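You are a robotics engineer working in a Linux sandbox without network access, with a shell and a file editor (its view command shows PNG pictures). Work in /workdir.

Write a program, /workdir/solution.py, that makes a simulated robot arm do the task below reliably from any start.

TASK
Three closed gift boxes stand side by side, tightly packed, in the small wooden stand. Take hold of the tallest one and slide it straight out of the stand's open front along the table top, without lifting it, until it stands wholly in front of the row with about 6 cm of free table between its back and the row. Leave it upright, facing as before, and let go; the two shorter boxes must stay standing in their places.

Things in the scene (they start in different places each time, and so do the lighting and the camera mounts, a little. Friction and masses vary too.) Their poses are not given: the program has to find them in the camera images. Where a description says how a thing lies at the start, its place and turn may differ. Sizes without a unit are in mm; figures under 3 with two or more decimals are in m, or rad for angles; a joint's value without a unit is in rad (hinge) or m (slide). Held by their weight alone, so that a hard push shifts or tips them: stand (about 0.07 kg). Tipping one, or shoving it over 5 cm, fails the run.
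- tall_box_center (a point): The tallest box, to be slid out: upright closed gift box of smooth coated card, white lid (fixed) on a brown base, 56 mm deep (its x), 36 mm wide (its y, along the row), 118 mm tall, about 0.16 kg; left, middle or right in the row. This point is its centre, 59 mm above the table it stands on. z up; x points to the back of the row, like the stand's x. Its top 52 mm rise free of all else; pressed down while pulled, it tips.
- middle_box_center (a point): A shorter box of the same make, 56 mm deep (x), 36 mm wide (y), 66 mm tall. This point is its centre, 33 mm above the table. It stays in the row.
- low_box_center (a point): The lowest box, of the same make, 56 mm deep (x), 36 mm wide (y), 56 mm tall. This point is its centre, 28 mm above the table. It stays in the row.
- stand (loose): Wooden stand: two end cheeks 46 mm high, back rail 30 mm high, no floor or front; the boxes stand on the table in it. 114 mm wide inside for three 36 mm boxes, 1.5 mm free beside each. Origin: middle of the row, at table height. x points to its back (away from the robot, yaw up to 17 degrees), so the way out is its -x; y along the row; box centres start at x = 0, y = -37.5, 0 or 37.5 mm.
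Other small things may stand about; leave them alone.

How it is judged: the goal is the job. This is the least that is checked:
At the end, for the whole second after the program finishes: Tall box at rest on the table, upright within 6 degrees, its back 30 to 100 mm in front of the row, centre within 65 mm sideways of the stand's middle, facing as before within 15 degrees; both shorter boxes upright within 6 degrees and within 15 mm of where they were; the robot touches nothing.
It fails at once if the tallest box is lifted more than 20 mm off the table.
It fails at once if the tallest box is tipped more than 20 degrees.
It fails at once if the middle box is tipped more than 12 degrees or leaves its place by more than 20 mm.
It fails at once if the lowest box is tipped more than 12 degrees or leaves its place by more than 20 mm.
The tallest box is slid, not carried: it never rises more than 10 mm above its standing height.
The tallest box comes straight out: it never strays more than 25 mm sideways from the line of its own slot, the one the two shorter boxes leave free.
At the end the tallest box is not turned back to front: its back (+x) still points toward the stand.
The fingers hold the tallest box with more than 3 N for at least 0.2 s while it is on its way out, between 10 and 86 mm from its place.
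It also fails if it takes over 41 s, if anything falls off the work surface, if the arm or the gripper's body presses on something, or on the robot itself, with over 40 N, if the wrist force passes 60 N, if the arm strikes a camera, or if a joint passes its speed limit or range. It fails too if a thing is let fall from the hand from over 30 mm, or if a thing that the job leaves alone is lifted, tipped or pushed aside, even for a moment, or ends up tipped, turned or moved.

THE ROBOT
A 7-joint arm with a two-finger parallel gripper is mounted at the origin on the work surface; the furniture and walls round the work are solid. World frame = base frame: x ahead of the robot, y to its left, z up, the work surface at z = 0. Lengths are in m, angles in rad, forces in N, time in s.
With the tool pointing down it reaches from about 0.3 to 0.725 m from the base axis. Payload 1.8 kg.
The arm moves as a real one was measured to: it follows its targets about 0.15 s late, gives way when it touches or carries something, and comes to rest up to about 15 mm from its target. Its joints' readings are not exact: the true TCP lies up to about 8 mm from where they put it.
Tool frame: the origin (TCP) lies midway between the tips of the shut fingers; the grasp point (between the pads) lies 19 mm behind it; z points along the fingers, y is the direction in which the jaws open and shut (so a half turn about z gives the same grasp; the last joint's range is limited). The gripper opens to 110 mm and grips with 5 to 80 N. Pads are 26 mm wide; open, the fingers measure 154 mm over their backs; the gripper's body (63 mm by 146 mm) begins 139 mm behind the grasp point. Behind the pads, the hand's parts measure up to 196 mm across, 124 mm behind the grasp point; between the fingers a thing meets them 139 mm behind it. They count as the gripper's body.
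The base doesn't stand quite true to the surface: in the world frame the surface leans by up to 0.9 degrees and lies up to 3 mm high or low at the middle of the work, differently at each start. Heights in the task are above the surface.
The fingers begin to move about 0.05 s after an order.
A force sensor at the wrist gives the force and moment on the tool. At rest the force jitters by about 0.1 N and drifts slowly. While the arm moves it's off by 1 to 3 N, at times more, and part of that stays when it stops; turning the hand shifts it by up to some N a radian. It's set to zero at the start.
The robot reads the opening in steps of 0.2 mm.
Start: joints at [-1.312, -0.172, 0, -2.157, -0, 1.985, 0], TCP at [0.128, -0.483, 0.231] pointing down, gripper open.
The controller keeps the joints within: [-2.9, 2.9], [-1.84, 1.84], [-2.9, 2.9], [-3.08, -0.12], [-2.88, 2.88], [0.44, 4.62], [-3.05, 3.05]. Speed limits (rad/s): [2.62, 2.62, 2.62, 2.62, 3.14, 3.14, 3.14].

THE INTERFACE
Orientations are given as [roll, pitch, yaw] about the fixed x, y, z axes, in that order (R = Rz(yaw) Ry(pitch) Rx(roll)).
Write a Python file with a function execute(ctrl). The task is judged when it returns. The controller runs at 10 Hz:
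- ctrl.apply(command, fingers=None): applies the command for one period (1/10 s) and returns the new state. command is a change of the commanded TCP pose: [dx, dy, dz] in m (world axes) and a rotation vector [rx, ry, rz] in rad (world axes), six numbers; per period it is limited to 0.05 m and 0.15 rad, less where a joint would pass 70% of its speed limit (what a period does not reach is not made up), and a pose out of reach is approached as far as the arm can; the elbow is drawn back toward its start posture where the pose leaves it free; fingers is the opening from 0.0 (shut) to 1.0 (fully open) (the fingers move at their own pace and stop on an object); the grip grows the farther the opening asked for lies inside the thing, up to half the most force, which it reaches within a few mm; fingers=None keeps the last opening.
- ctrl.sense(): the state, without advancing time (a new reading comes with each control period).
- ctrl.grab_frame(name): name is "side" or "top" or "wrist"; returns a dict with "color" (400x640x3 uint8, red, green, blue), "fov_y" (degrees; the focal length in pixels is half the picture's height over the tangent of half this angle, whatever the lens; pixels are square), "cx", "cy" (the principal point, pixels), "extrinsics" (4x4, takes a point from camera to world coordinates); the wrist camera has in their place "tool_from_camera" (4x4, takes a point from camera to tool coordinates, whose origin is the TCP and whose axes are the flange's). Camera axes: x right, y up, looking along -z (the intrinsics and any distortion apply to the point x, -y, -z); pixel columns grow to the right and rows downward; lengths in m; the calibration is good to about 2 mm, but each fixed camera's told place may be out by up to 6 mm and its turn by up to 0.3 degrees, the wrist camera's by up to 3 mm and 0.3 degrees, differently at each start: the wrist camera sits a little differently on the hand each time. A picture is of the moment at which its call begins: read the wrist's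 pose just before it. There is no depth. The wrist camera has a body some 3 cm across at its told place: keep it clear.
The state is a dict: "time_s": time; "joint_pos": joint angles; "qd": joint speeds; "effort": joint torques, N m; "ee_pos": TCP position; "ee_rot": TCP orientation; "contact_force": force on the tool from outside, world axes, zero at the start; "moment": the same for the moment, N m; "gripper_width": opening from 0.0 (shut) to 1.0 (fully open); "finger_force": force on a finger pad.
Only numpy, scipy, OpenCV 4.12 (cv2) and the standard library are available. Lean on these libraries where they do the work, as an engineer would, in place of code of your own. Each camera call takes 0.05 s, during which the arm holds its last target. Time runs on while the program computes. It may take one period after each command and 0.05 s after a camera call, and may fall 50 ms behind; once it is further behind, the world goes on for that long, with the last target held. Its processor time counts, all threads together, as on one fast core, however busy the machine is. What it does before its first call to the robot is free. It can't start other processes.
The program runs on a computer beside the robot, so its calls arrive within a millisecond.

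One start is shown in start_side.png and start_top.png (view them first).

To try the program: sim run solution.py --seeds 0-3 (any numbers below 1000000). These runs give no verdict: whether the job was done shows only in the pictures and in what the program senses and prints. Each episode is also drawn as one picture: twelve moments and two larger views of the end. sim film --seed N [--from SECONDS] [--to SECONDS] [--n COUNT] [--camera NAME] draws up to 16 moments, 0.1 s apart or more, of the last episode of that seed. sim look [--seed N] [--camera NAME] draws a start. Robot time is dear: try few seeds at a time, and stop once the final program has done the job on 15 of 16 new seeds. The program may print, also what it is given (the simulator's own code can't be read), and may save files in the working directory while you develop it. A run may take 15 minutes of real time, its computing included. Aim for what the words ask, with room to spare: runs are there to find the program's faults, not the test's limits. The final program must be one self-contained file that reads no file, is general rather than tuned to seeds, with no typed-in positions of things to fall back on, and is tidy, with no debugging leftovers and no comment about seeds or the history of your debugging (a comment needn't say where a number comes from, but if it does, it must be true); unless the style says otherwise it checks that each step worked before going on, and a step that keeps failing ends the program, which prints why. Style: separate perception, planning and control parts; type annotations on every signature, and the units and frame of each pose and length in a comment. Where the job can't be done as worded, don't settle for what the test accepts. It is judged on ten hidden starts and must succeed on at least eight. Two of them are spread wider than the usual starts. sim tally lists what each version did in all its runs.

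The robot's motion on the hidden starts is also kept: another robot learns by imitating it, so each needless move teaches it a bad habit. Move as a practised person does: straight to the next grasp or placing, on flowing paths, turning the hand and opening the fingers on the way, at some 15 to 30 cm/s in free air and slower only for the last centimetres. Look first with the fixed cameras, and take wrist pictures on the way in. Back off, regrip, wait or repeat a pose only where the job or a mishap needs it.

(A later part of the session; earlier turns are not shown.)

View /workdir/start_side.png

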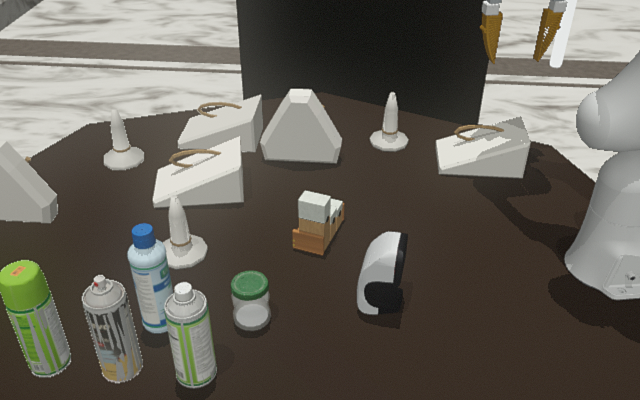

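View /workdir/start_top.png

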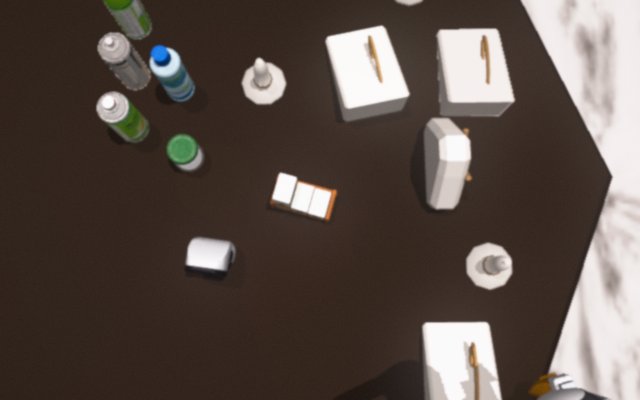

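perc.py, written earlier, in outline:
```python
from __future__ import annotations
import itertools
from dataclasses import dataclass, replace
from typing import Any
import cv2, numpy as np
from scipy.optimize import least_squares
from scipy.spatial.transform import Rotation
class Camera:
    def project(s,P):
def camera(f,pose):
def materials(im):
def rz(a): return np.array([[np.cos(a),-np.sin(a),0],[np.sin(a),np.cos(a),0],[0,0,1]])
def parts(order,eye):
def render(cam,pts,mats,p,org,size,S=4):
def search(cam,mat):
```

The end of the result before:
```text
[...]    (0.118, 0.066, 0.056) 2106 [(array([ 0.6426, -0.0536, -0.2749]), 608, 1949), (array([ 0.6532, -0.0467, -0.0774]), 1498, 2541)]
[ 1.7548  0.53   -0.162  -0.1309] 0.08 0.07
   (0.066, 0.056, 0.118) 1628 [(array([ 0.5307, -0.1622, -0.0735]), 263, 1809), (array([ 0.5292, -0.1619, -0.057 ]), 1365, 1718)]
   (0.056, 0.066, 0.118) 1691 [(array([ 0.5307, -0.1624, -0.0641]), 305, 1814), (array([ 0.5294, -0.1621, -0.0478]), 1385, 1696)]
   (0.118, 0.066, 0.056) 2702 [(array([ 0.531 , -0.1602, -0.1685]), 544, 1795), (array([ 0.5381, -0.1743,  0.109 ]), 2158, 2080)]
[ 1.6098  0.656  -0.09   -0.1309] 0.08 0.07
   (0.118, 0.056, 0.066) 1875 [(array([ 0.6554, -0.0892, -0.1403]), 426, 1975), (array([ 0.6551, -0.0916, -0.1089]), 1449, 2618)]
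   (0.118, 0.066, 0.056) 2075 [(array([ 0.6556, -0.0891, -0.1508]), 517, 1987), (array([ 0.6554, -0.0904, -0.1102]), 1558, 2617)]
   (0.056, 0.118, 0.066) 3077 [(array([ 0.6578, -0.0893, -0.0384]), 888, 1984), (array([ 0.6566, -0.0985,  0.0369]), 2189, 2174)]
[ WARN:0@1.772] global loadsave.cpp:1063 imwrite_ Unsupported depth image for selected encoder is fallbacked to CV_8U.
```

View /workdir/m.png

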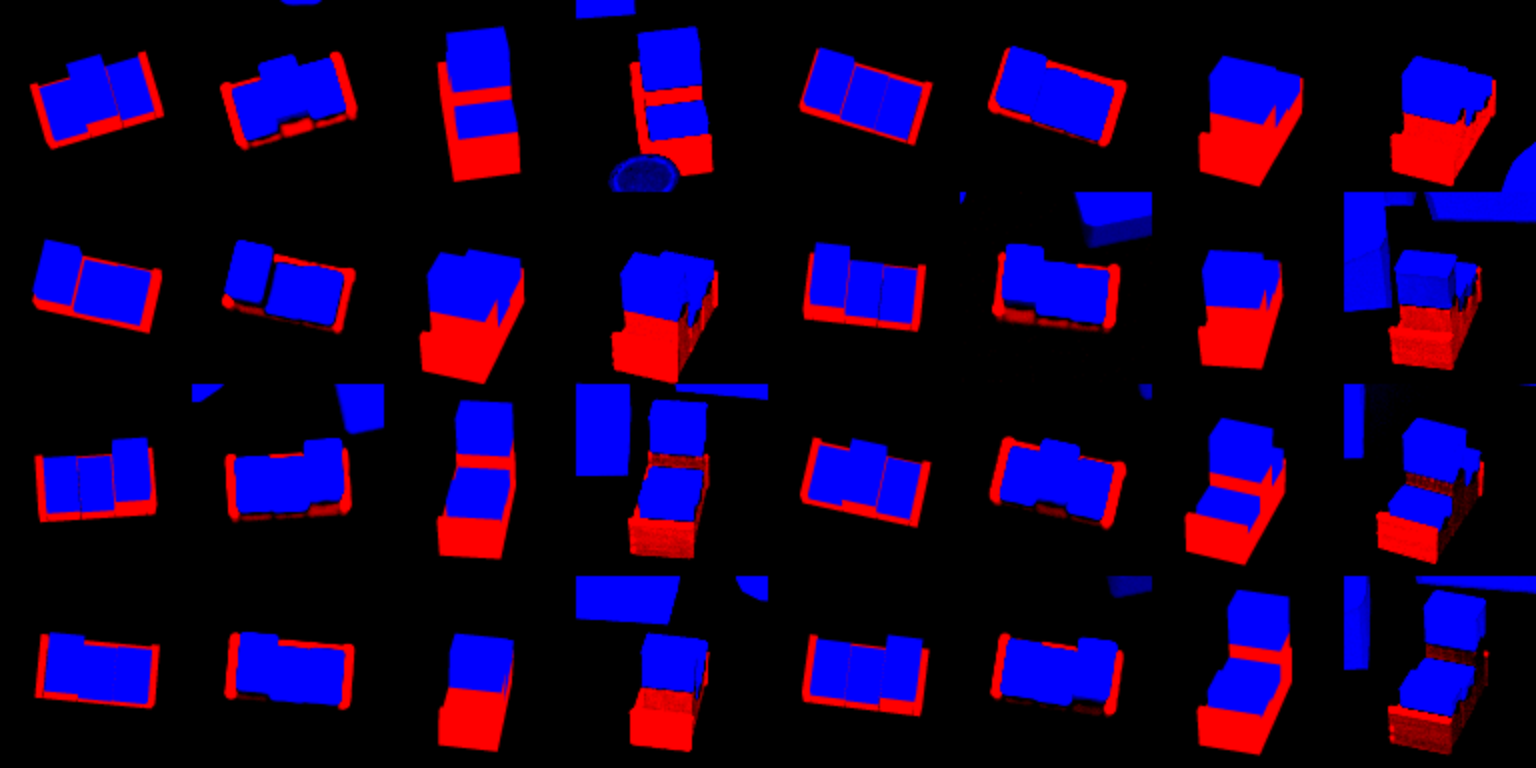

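```bash
cd /workdir; cat > v3.py <<'E'
from perc import *
import pickle,glob
s,f=pickle.load(open(sorted(glob.glob('data/*'))[3],'rb'))
out=[]
for c in('top','side'):
  cam=camera(f[c],f[c]['extrinsics']);im=cv2.resize(f[c]['color'][...,::-1],None,fx=3,fy=3,interpolation=cv2.INTER_CUBIC)
  for x in np.arange(.3,.91,.05):
    for y in np.arange(-.45,.26,.05):
      u=cam.project(np.array([x,y,0]))*3+1
      cv2.circle(im,tuple(u.astype(int).tolist()),2,(0,255,0),-1)
      if round(x*100)%10==0 and round(y*100)%10==0: cv2.putText(im,f'{x:.1f},{y:.1f}',tuple(u.astype(int).tolist()),0,.45,(0,0,255))
  for z in(.05,.1):
      u=cam.project(np.array([.75,-.13,z]))*3+1;cv2.circle(im,tuple(u.astype(int).tolist()),4,(255,0,0),-1)
  out.append(im[100:1000,400:1700])
cv2.imwrite('m.png',np.vstack(out))
E
python3 v3.py
```

View /workdir/m.png

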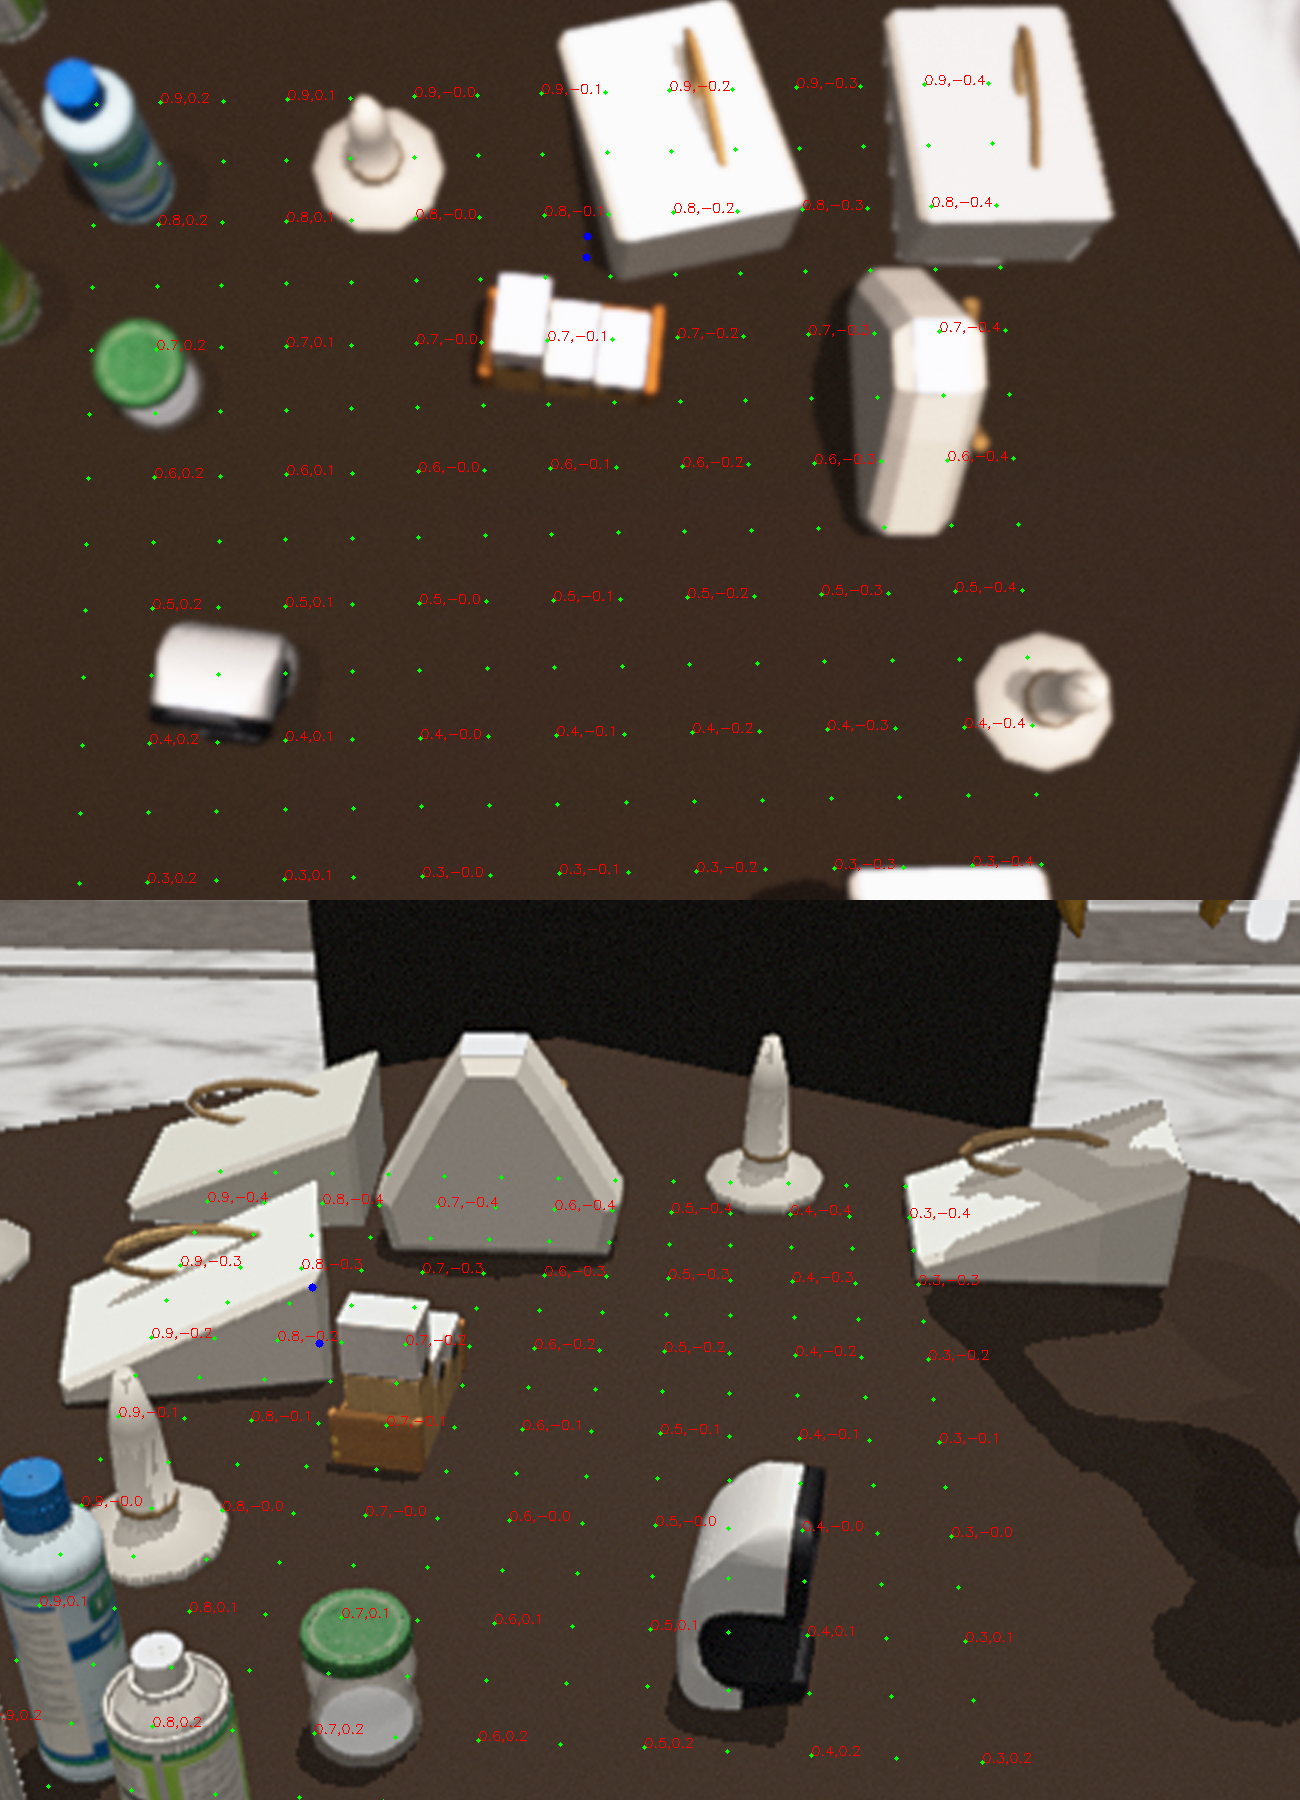

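```bash
cd /workdir; mkdir -p log; sed '/^if __name__/,$d' perc.py > exp1.py; cat >> exp1.py <<'E'
def execute(ctrl):
    import pickle,time
    s=ctrl.sense();f={c:ctrl.grab_frame(c) for c in('top','side')}
    V=[(camera(f[c],f[c]['extrinsics']),materials(f[c]['color'])) for c in('top','side')]
    b=search(*V[0])
    c,o,rs=sorted([(sum(r[1] for r in rs),o,rs) for o in itertools.permutations((TALL,MIDDLE,LOW)) for rs in [[fit(*v,o,b[1:]) for v in V]]],key=lambda a:a[0])[0]
    p=rs[0][0];box=np.array([p[0],p[1],0])+rz(p[2])@(0,PITCH*(o.index(TALL)-1),0)
    log=[];pics=[]
    cp=s['ee_pos'].copy();cr=Rotation.from_euler('xyz',s['ee_rot'])
    Rg=Rotation.from_euler('xyz',[np.pi,0,p[2]-np.pi/2])
    def move(P,T,pic=0,fing=None):
        nonlocal cp,cr
        p0,r0=cp.copy(),cr;n=int(T*10)
        for i in range(1,n+1):
            u=i/n;u=u*u*(3-2*u)
            q=p0+(P-p0)*u;r=Rotation.from_rotvec((Rg*r0.inv()).as_rotvec()*u)*r0
            s=ctrl.apply(np.r_[q-cp,(r*cr.inv()).as_rotvec()],fing);cp,cr=q,r
            log.append((s,cp.copy(),cr.as_rotvec()))
            if pic and i%pic==0: pics.append((ctrl.sense(),ctrl.grab_frame('wrist')))
    move(box+(0,0,.21),3,5,.7)
    move(box+(0,0,.145),1,3)
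    move(cp,1,5)
    move(cp+rz(p[2])@(-.116,0,0),2.5)
    move(cp,1,10)
    pickle.dump((p,o,f,log,pics),open(f'/workdir/log/e_{p[0]:.3f}.pkl','wb'))
    print(p,o)
E
sim run exp1.py --seeds 2-4; ls log
```

```text
seed 2: ran (10.64 s, 0.14 s of it while the program computed)
  peaks (forces smoothed over 0.04 s; joint_speed as a share of its limit): {'wrist_N': 2.94, 'joint_speed': 0.34}
  printed:
    [ 0.60809996  0.00213533 -0.24963766] (0.066, 0.056, 0.118)
seed 3: ran (10.63 s, 0.13 s of it while the program computed)
  peaks (forces smoothed over 0.04 s; joint_speed as a share of its limit): {'wrist_N': 2.59, 'joint_speed': 0.26}
  printed:
    [ 0.6811534  -0.08876616  0.054822  ] (0.118, 0.056, 0.066)
seed 4: ran (10.62 s, 0.12 s of it while the program computed)
  peaks (forces smoothed over 0.04 s; joint_speed as a share of its limit): {'wrist_N': 2.67, 'joint_speed': 0.31}
  printed:
    [ 0.64212759 -0.05349494 -0.24812859] (0.066, 0.118, 0.056)
seed 2 drawn, picture: /workdir/pics/film_11_2.png
seed 3 drawn, picture: /workdir/pics/film_11_3.png
seed 4 drawn, picture: /workdir/pics/film_11_4.png
3 run
e_0.608.pkl
e_0.642.pkl
e_0.681.pkl
```

```bash
cd /workdir; cat > v4.py <<'E'
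from perc import *
import pickle,glob
np.set_printoptions(precision=1,suppress=True,linewidth=200)
rows=[]
for k,n in enumerate(sorted(glob.glob('log/e_*'))):
    p,o,f,log,pics=pickle.load(open(n,'rb'))
    rows.append(np.vstack([pics[i][1]['color'][...,::-1] for i in(3,4,5,7,10)]))
    print(n,[round(q[0]['time_s'],2) for q in pics])
    for s,cp,cr in log[::1 if k==0 else 4]:
        e=(Rotation.from_euler('xyz',s['ee_rot'])*Rotation.from_rotvec(cr).inv()).as_rotvec()
        print(f"{s['time_s']:.2f}",cp*1e3,(s['ee_pos']-cp)*1e3,np.degrees(e),s['contact_force'],round(s['gripper_width']*110,1))
cv2.imwrite('m.png',np.hstack(rows))
E
python3 v4.py
```

View /workdir/m.png

```text
log/e_0.608.pkl [0.74, 1.29, 1.84, 2.39, 2.94, 3.49, 3.84, 4.19, 4.54, 5.19, 5.74, 9.29]
0.34 [ 129.6 -481.8  229.8] [-1.6 -1.7  0.1] [0.  0.  0.1] [-0.2 -0.  -0. ] 101.0
0.44 [ 134.2 -476.9  229.6] [-6.2 -6.6  0.3] [0.  0.  0.4] [-0.2 -0.2 -0.1] 80.4
0.54 [ 141.7 -468.9  229.3] [-12.1 -14.1   0.5] [0. 0. 1.] [-0.6 -0.5  0.3] 77.4
0.64 [ 151.8 -458.2  228.9] [-16.3 -21.7  -0.3] [0.1 0.1 1.8] [-1.4 -0.2  0.2] 77.0
0.74 [ 164.3 -444.9  228.4] [-18.6 -27.5  -1.6] [0.3 0.3 2.4] [-0.8 -1.  -0.4] 77.0
0.89 [ 178.9 -429.2  227.8] [-14.6 -25.8  -1.8] [0.4 0.6 2.8] [ 1.8 -0.9  0.7] 77.0
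0.99 [ 195.5 -411.5  227.1] [-21.4 -32.3  -0.5] [0.4 0.6 3.1] [-0.7 -0.1  1.1] 77.0
1.09 [ 213.8 -392.   226.4] [-25.7 -36.8   0.1] [0.4 0.5 3.4] [-0.8 -1.6  0.6] 77.0
1.19 [ 233.7 -370.8  225.6] [-26.2 -38.5   0.1] [0.5 0.5 3.7] [-2.1 -2.   0.8] 77.0
1.29 [ 254.9 -348.2  224.7] [-25.7 -38.9   0.2] [0.5 0.6 4. ] [ 0.9 -2.5  0.3] 77.0
1.44 [ 277.1 -324.4  223.8] [-18.8 -29.8   0.4] [0.2 0.8 3.9] [ 1.3  1.5 -1.3] 77.0
1.54 [ 300.3 -299.8  222.9] [-28.7 -37.9   1.3] [0.1 0.7 4.2] [-1.6  0.  -1.6] 77.0
1.64 [ 324.  -274.4  221.9] [-33.  -42.2   1.5] [0.2 0.6 4.3] [-0.6 -1.6 -0.7] 77.0
1.74 [ 348.3 -248.6  220.9] [-32.1 -41.    1.4] [0.2 0.6 4.5] [-0.8 -1.6 -0.4] 77.0
1.84 [ 372.7 -222.5  219.9] [-31.8 -37.6   0.9] [0.1 0.7 4.7] [ 2.6 -0.3 -0.1] 77.0
1.99 [ 397.1 -196.5  218.9] [-28.8 -23.6  -1. ] [-0.1  1.2  4.3] [-0.2  2.8 -1.4] 77.0
2.09 [ 421.3 -170.6  218. ] [-40.7 -33.1   0.3] [-0.4  1.2  4.3] [-0.7 -1.  -0.4] 77.0
2.19 [ 445.1 -145.3  217. ] [-45.6 -38.3   2.6] [-0.8  0.9  4.3] [-1.3  0.   0.1] 77.0
2.29 [ 468.2 -120.6  216.1] [-44.2 -36.1   3.9] [-1.1  0.5  4.3] [ 1.4 -0.  -1.2] 77.0
2.39 [490.5 -96.9 215.1] [-41.3 -30.1   3.9] [-0.9  0.1  4.2] [-1.5  1.2 -0.1] 77.0
2.54 [511.7 -74.3 214.3] [-31.7 -16.9   3. ] [-0.4 -0.2  3.5] [1.1 2.1 0.7] 77.0
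2.64 [531.5 -53.1 213.5] [-37.7 -25.5   2.7] [-0.2 -0.1  3.5] [-1.  -1.9 -0.9] 77.0
2.74 [549.9 -33.5 212.7] [-38.9 -28.9   3.3] [-0.2 -0.1  3.3] [ 0.1 -0.4 -1.4] 77.0
2.84 [566.5 -15.8 212.1] [-35.9 -25.    3.9] [-0.3 -0.3  3.2] [-0.2  0.1 -1.3] 77.0
2.94 [581.1  -0.2 211.5] [-31.6 -19.6   3.9] [-0.3 -0.6  3.1] [ 0.   1.2 -0.1] 77.0
3.09 [593.6  13.1 211. ] [-19.1  -9.7   2. ] [-0.1 -1.1  2.6] [0.8 1.9 0. ] 77.0
3.19 [603.7  23.9 210.6] [-17.1 -12.3   0.1] [ 0.2 -1.3  2.5] [-0.5 -0.9 -0.3] 77.0
3.29 [611.1  31.8 210.3] [-12.9 -11.1  -0.2] [ 0.3 -1.5  2.2] [ 0.6 -1.4 -0.8] 77.0
3.39 [615.8  36.8 210.1] [-8.2 -5.5 -0.1] [ 0.5 -1.5  2. ] [ 0.1 -0.1  0.9] 77.0
3.49 [617.4  38.5 210. ] [-3.4  0.9 -0.6] [ 0.6 -1.4  1.7] [-0.2  0.7  0.2] 77.0
3.64 [617.4  38.5 208.2] [ 1.3  4.4 -0.1] [ 0.7 -1.1  1.3] [ 0.2 -0.1  0.5] 77.0
3.74 [617.4  38.5 203.2] [2.  2.6 3.8] [ 0.6 -1.   1.1] [ 0.3 -0.6  0.2] 77.0
3.84 [617.4  38.5 196. ] [1.7 0.8 9.1] [ 0.4 -0.8  1. ] [-0.4 -0.2  1.1] 77.0
3.99 [617.4  38.5 187.1] [ 0.3  0.7 11.3] [ 0.3 -0.2  1. ] [ 0.5  0.4 -0.1] 77.0
4.09 [617.4  38.5 177.5] [-1.6  0.9 14.8] [0.3 0.4 1. ] [ 0.8 -0.6  0.3] 77.0
4.19 [617.4  38.5 167.9] [-4.9  0.4 16. ] [0.2 1.2 1. ] [-0.5  0.3  1. ] 77.0
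4.34 [617.4  38.5 159. ] [-6.2  0.3 10.3] [0.2 1.6 1. ] [ 0.4 -0.1 -0.6] 77.0
4.44 [617.4  38.5 151.8] [-5.8  0.5 10.6] [0.2 1.6 1. ] [ 0.1 -0.1 -0. ] 77.0
4.54 [617.4  38.5 146.8] [-5.6  0.2  9. ] [0.2 1.6 1. ] [-0.7 -0.4  0.2] 77.0
4.69 [617.4  38.5 145. ] [-5.7 -0.2  2.4] [0.1 1.6 1. ] [-0.1 -0.4  0.1] 77.0
4.79 [617.4  38.5 145. ] [-5.4 -0.6  0.4] [-0.1  1.5  1. ] [ 0.2  0.2 -0.3] 77.0
4.89 [617.4  38.5 145. ] [-4.7 -1.3 -0.2] [-0.2  1.4  1. ] [ 0.1 -0.6  0. ] 77.0
4.99 [617.4  38.5 145. ] [-4.3 -2.  -0.7] [-0.4  1.4  1. ] [-0.3 -0.3 -0.4] 77.0
5.09 [617.4  38.5 145. ] [-4.1 -2.6 -1.3] [-0.6  1.4  0.9] [ 0.1 -0.2 -0.4] 77.0
5.19 [617.4  38.5 145. ] [-3.9 -3.2 -1.8] [-0.7  1.4  0.9] [ 0.2 -0.2 -0.3] 77.0
5.34 [617.4  38.5 145. ] [-3.7 -3.4 -2.5] [-0.8  1.4  0.8] [-0.2 -0.1  0.1] 77.0
5.44 [617.4  38.5 145. ] [-3.6 -3.3 -2.8] [-0.8  1.4  0.7] [-0.3  0.1  0.4] 77.0
5.54 [617.4  38.5 145. ] [-3.5 -3.4 -3.2] [-0.8  1.4  0.6] [-0.6 -0.1  0.2] 77.0
5.64 [617.4  38.5 145. ] [-3.4 -3.4 -3.5] [-0.9  1.4  0.5] [-0.1  0.1  0.2] 77.0
5.74 [617.4  38.5 145. ] [-3.3 -3.4 -3.7] [-0.9  1.4  0.4] [-0.  -0.1  0.2] 77.0
5.89 [616.8  38.6 145. ] [-2.8 -3.5 -3.6] [-0.9  1.4  0.3] [-0.2 -0.3  0.4] 77.0
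5.99 [615.3  39.  145. ] [-1.3 -3.8 -3.4] [-0.9  1.4  0.2] [-0.2 -0.2  0.2] 77.0
6.09 [612.9  39.6 145. ] [ 1.2 -4.1 -3.2] [-0.9  1.3  0.1] [-0.5 -0.1  0.1] 77.0
6.19 [609.7  40.4 145. ] [ 4.4 -4.1 -2.8] [-0.9  1.3  0.1] [-0.1 -0.1  0.3] 77.0
6.29 [605.7  41.5 145. ] [ 7.  -4.  -2.7] [-0.9  1.4  0. ] [ 0.4 -0.3  0.1] 77.0
6.39 [601.   42.6 145. ] [ 8.  -4.1 -3. ] [-0.9  1.6  0. ] [ 0.1 -0.1 -0.9] 77.0
6.49 [595.9  44.  145. ] [ 8.4 -4.2 -3.1] [-0.9  1.8  0. ] [ 0.3 -0.2  0.3] 77.0
6.59 [590.2  45.4 145. ] [ 8.9 -4.4 -2.9] [-0.9  1.9  0. ] [ 0.1 -0.5 -0.2] 77.0
6.69 [584.2  46.9 145. ] [ 9.4 -4.6 -2.7] [-1.   1.9  0.1] [ 0.2 -0.1 -0.8] 77.0
6.79 [577.8  48.6 145. ] [ 9.7 -4.7 -2.6] [-1.   1.9  0.1] [ 0.8  0.3 -0.2] 77.0
6.89 [571.2  50.2 145. ] [10.  -4.8 -2.6] [-1.   2.   0.1] [ 0.5 -0.3  1. ] 77.0
6.99 [564.5  51.9 145. ] [10.1 -5.  -2.6] [-1.   2.   0.2] [ 0.2 -0.9  0.2] 77.0
7.09 [557.8  53.7 145. ] [10.1 -5.  -2.6] [-1.   2.   0.2] [ 0.1 -0.2  0. ] 77.0
7.19 [551.1  55.4 145. ] [ 9.9 -5.1 -2.5] [-1.   2.   0.3] [ 0.6 -0.2  0.1] 77.0
7.29 [544.5  57.  145. ] [ 9.6 -5.1 -2.5] [-1.1  2.1  0.4] [-0.3 -0.7  0.7] 77.0
7.39 [538.2  58.7 145. ] [ 9.2 -5.2 -2.4] [-1.1  2.1  0.5] [-0.5 -0.1 -0.2] 77.0
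7.49 [532.1  60.2 145. ] [ 8.6 -5.2 -2.3] [-1.1  2.1  0.6] [ 0.4 -0.2  0.1] 77.0
7.59 [526.5  61.6 145. ] [ 7.8 -5.1 -2.3] [-1.1  2.1  0.7] [ 0.3 -0.5  0.8] 77.0
7.69 [521.3  63.  145. ] [ 7.  -5.1 -2.2] [-1.1  2.   0.8] [-0.2 -0.3 -0.3] 77.0
7.79 [516.7  64.2 145. ] [ 6.  -5.  -2.1] [-1.1  2.   0.8] [-0.6  0.2  0. ] 77.0
7.89 [512.7  65.2 145. ] [ 4.9 -4.9 -2. ] [-1.1  2.   0.9] [-0.5 -1.   0.1] 77.0
7.99 [509.4  66.  145. ] [ 3.7 -4.8 -1.9] [-1.1  2.   1. ] [-0.7  0.3  0.3] 77.0
8.09 [507.   66.6 145. ] [ 2.4 -4.6 -1.8] [-1.1  1.9  1.1] [-0.3  0.2  1. ] 77.0
8.19 [505.5  67.  145. ] [ 0.9 -4.4 -1.7] [-1.1  1.9  1.1] [ 0.3 -0.3  0. ] 77.0
8.29 [505.   67.1 145. ] [-0.7 -4.2 -1.6] [-1.1  1.9  1.2] [-0.5  0.1 -0.1] 77.0
8.39 [505.   67.1 145. ] [-1.9 -4.1 -1.5] [-1.1  1.8  1.2] [ 0.2 -0.1 -0.3] 77.0
8.49 [505.   67.1 145. ] [-2.2 -4.2 -1.4] [-1.1  1.8  1.2] [ 0.2 -0.3 -0.1] 77.0
8.59 [505.   67.1 145. ] [-2.1 -4.3 -1.5] [-1.1  1.7  1.2] [ 0.2 -0.3 -0.3] 77.0
8.69 [505.   67.1 145. ] [-2.  -4.3 -1.5] [-1.1  1.7  1.2] [-0.1 -0.4 -0.1] 77.0
8.79 [505.   67.1 145. ] [-2.  -4.3 -1.4] [-1.1  1.7  1.2] [ 0.1 -0.2  0.1] 77.0
8.89 [505.   67.1 145. ] [-2.  -4.2 -1.5] [-1.1  1.7  1.2] [ 0.  -0.1  0. ] 77.0
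8.99 [505.   67.1 145. ] [-2.  -4.2 -1.4] [-1.1  1.7  1.2] [-0.  -0.2  0. ] 77.0
9.09 [505.   67.1 145. ] [-2.  -4.1 -1.4] [-1.1  1.7  1.2] [ 0.1 -0.5 -0. ] 77.0
9.19 [505.   67.1 145. ] [-2.  -4.1 -1.4] [-1.1  1.7  1.2] [ 0.3 -0.3  0. ] 77.0
9.29 [505.   67.1 145. ] [-2.  -4.1 -1.4] [-1.1  1.7  1.2] [ 0.2 -0.3 -0.2] 77.0
log/e_0.642.pkl [0.72, 1.27, 1.82, 2.37, 2.92, 3.47, 3.82, 4.17, 4.52, 5.17, 5.72, 9.27]
0.32 [ 129.7 -482.1  229.8] [-1.7 -1.4  0.1] [0.  0.  0.1] [0.1 0.  0.2] 101.0
0.72 [ 166.1 -451.7  228.4] [-19.8 -23.1  -0.9] [0.2 0.3 2.4] [-1.4 -0.4 -0. ] 77.0
1.17 [ 239.1 -390.6  225.6] [-28.6 -31.9   0.2] [0.5 0.5 3.7] [-1.5  0.3  0.1] 77.0
1.62 [ 334.  -311.3  221.9] [-37.1 -33.6   1.6] [0.5 0.8 4.2] [-2.5 -2.9 -0.1] 77.0
2.07 [ 436.2 -225.8  218. ] [-43.9 -25.7   2.5] [-0.7  1.   4.3] [-0.6  0.1  1.4] 77.0
2.52 [ 531.1 -146.4  214.3] [-31.1 -11.2   2.5] [-0.  -0.3  3.4] [1.  1.5 0.5] 77.0
2.92 [604.  -85.3 211.5] [-26.4 -13.9   2.5] [-0.1 -1.5  3.2] [0.8 2.6 1. ] 77.0
3.37 [640.5 -54.9 210.1] [-8.2 -3.7 -0.1] [ 0.4 -1.6  2. ] [1.3 1.3 0.8] 77.0
3.82 [642.1 -53.5 196. ] [1.8 0.2 9. ] [ 0.2 -0.9  1. ] [-0.   0.3  0.7] 77.0
4.32 [642.1 -53.5 159. ] [-5.5 -0.5  9.9] [0.1 1.5 1. ] [ 0.  -0.2 -2. ] 77.0
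4.77 [642.1 -53.5 145. ] [-4.9 -2.3  0.2] [-0.4  1.5  1. ] [0.2 0.  0.1] 77.0
5.17 [642.1 -53.5 145. ] [-3.9 -3.  -1.6] [-0.7  1.4  0.7] [ 0.2  0.5 -0.2] 77.0
5.62 [642.1 -53.5 145. ] [-3.5 -3.  -3. ] [-0.7  1.4  0.2] [0.1 0.6 0.1] 77.0
6.07 [637.7 -52.4 145. ] [ 1.1 -3.9 -3.3] [-0.8  1.4 -0.2] [ 0.1  0.4 -0.2] 77.0
6.47 [620.6 -48.  145. ] [ 8.6 -4.7 -3. ] [-0.7  1.8 -0.4] [-0.1 -0.2 -0.7] 77.0
6.87 [596.  -41.8 145. ] [10.5 -5.3 -2.6] [-0.8  2.  -0.4] [ 0.1  0.4 -0.3] 77.0
7.27 [569.3 -35.  145. ] [10.  -5.6 -2.5] [-0.9  2.1 -0.4] [0.1 0.8 0.5] 77.0
7.67 [546.  -29.1 145. ] [ 7.1 -5.4 -2.2] [-1.   2.1 -0.3] [0.5 1.1 0.1] 77.0
8.07 [531.7 -25.5 145. ] [ 2.3 -4.8 -1.9] [-1.   2.  -0.3] [-0.2 -0.2 -0.4] 77.0
8.47 [529.7 -25.  145. ] [-2.4 -4.1 -1.5] [-1.1  1.8 -0.2] [-0.2  0.7  0.2] 77.0
8.87 [529.7 -25.  145. ] [-2.3 -4.3 -1.6] [-1.1  1.8 -0.3] [ 0.2  0.4 -0.1] 77.0
9.27 [529.7 -25.  145. ] [-2.3 -4.3 -1.6] [-1.1  1.8 -0.3] [0.2 0.4 0. ] 77.0
log/e_0.681.pkl [0.73, 1.28, 1.83, 2.38, 2.93, 3.48, 3.83, 4.18, 4.53, 5.18, 5.73, 9.28]
0.33 [ 129.8 -482.4  229.8] [-1.8 -1.2  0.1] [-0.  0.  0.] [-0.1  0.1  0.1] 101.0
0.73 [ 169.1 -457.1  228.4] [-21.6 -19.3  -0.1] [0.1 0.3 1.7] [-1.   0.  -0.1] 77.0
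1.18 [ 247.9 -406.3  225.6] [-31.6 -26.7   0.3] [0.4 0.5 2.4] [-0.1 -1.3 -0.8] 77.0
1.63 [ 350.4 -340.4  221.9] [-42.8 -25.8   1.5] [0.5 0.9 2.7] [-2.1 -2.5  0.6] 77.0
2.08 [ 460.8 -269.3  218. ] [-44.8 -17.8   2.5] [-0.2  0.3  2.6] [-2.6 -0.5  0.5] 77.0
2.53 [ 563.3 -203.4  214.3] [-29.3  -7.6   2. ] [-0.  -1.   2.3] [0.7 1.1 0.9] 77.0
2.93 [ 642.1 -152.7  211.5] [-24.7  -9.    2. ] [-0.1 -2.2  2.2] [-0.1  0.5 -0.6] 77.0
3.38 [ 681.4 -127.4  210.1] [-8.9 -2.1 -0.4] [ 0.5 -1.6  1.6] [-0.4 -0.6 -0.1] 77.0
3.83 [ 683.2 -126.2  196. ] [ 2.2 -0.9  9. ] [-0.  -0.9  1. ] [0.1 0.2 0.3] 77.0
4.33 [ 683.2 -126.2  159. ] [-4.6 -2.6  9.6] [-0.5  1.4  1. ] [-0.3 -1.1 -1.5] 77.0
4.78 [ 683.2 -126.2  145. ] [-4.4 -2.6  0.1] [-0.5  1.3  0.6] [-0.1 -0.3 -0.5] 77.0
5.18 [ 683.2 -126.2  145. ] [-3.4 -2.5 -1.3] [-0.6  1.2  0.1] [-0.1 -0.1 -0.3] 77.0
5.63 [ 683.2 -126.2  145. ] [-3.1 -2.6 -2.4] [-0.6  1.3 -0.3] [ 0.1 -0.2 -0.1] 77.0
6.08 [ 678.6 -126.5  145. ] [ 1.5 -2.5 -3.1] [-0.6  1.3 -0.6] [-0.1 -0.  -0.5] 77.0
6.48 [ 661.1 -127.4  145. ] [10.2 -2.9 -2.9] [-0.6  1.6 -0.7] [ 0.1 -0.1  0.1] 77.0
6.88 [ 635.7 -128.8  145. ] [12.3 -3.2 -2.5] [-0.6  1.8 -0.6] [ 0.1 -0.2 -0.9] 77.0
7.28 [ 608.2 -130.3  145. ] [11.5 -3.5 -2.4] [-0.6  1.9 -0.6] [ 0.5 -0.5 -0.3] 77.0
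7.68 [ 584.2 -131.6  145. ] [ 8.4 -3.7 -2.2] [-0.7  2.  -0.6] [-0.7 -0.4 -0. ] 77.0
8.08 [ 569.5 -132.5  145. ] [ 3.1 -3.9 -2. ] [-0.7  1.9 -0.6] [ 0.3 -0.  -0.2] 77.0
8.48 [ 567.4 -132.6  145. ] [-1.9 -4.  -1.7] [-0.8  1.8 -0.6] [ 0.  -0.2 -0.3] 77.0
8.88 [ 567.4 -132.6  145. ] [-1.8 -3.9 -1.8] [-0.8  1.7 -0.6] [-0.2 -0.3 -0.4] 77.0
9.28 [ 567.4 -132.6  145. ] [-1.8 -3.9 -1.8] [-0.8  1.7 -0.6] [ 0.1 -0.2 -0.4] 77.0
```

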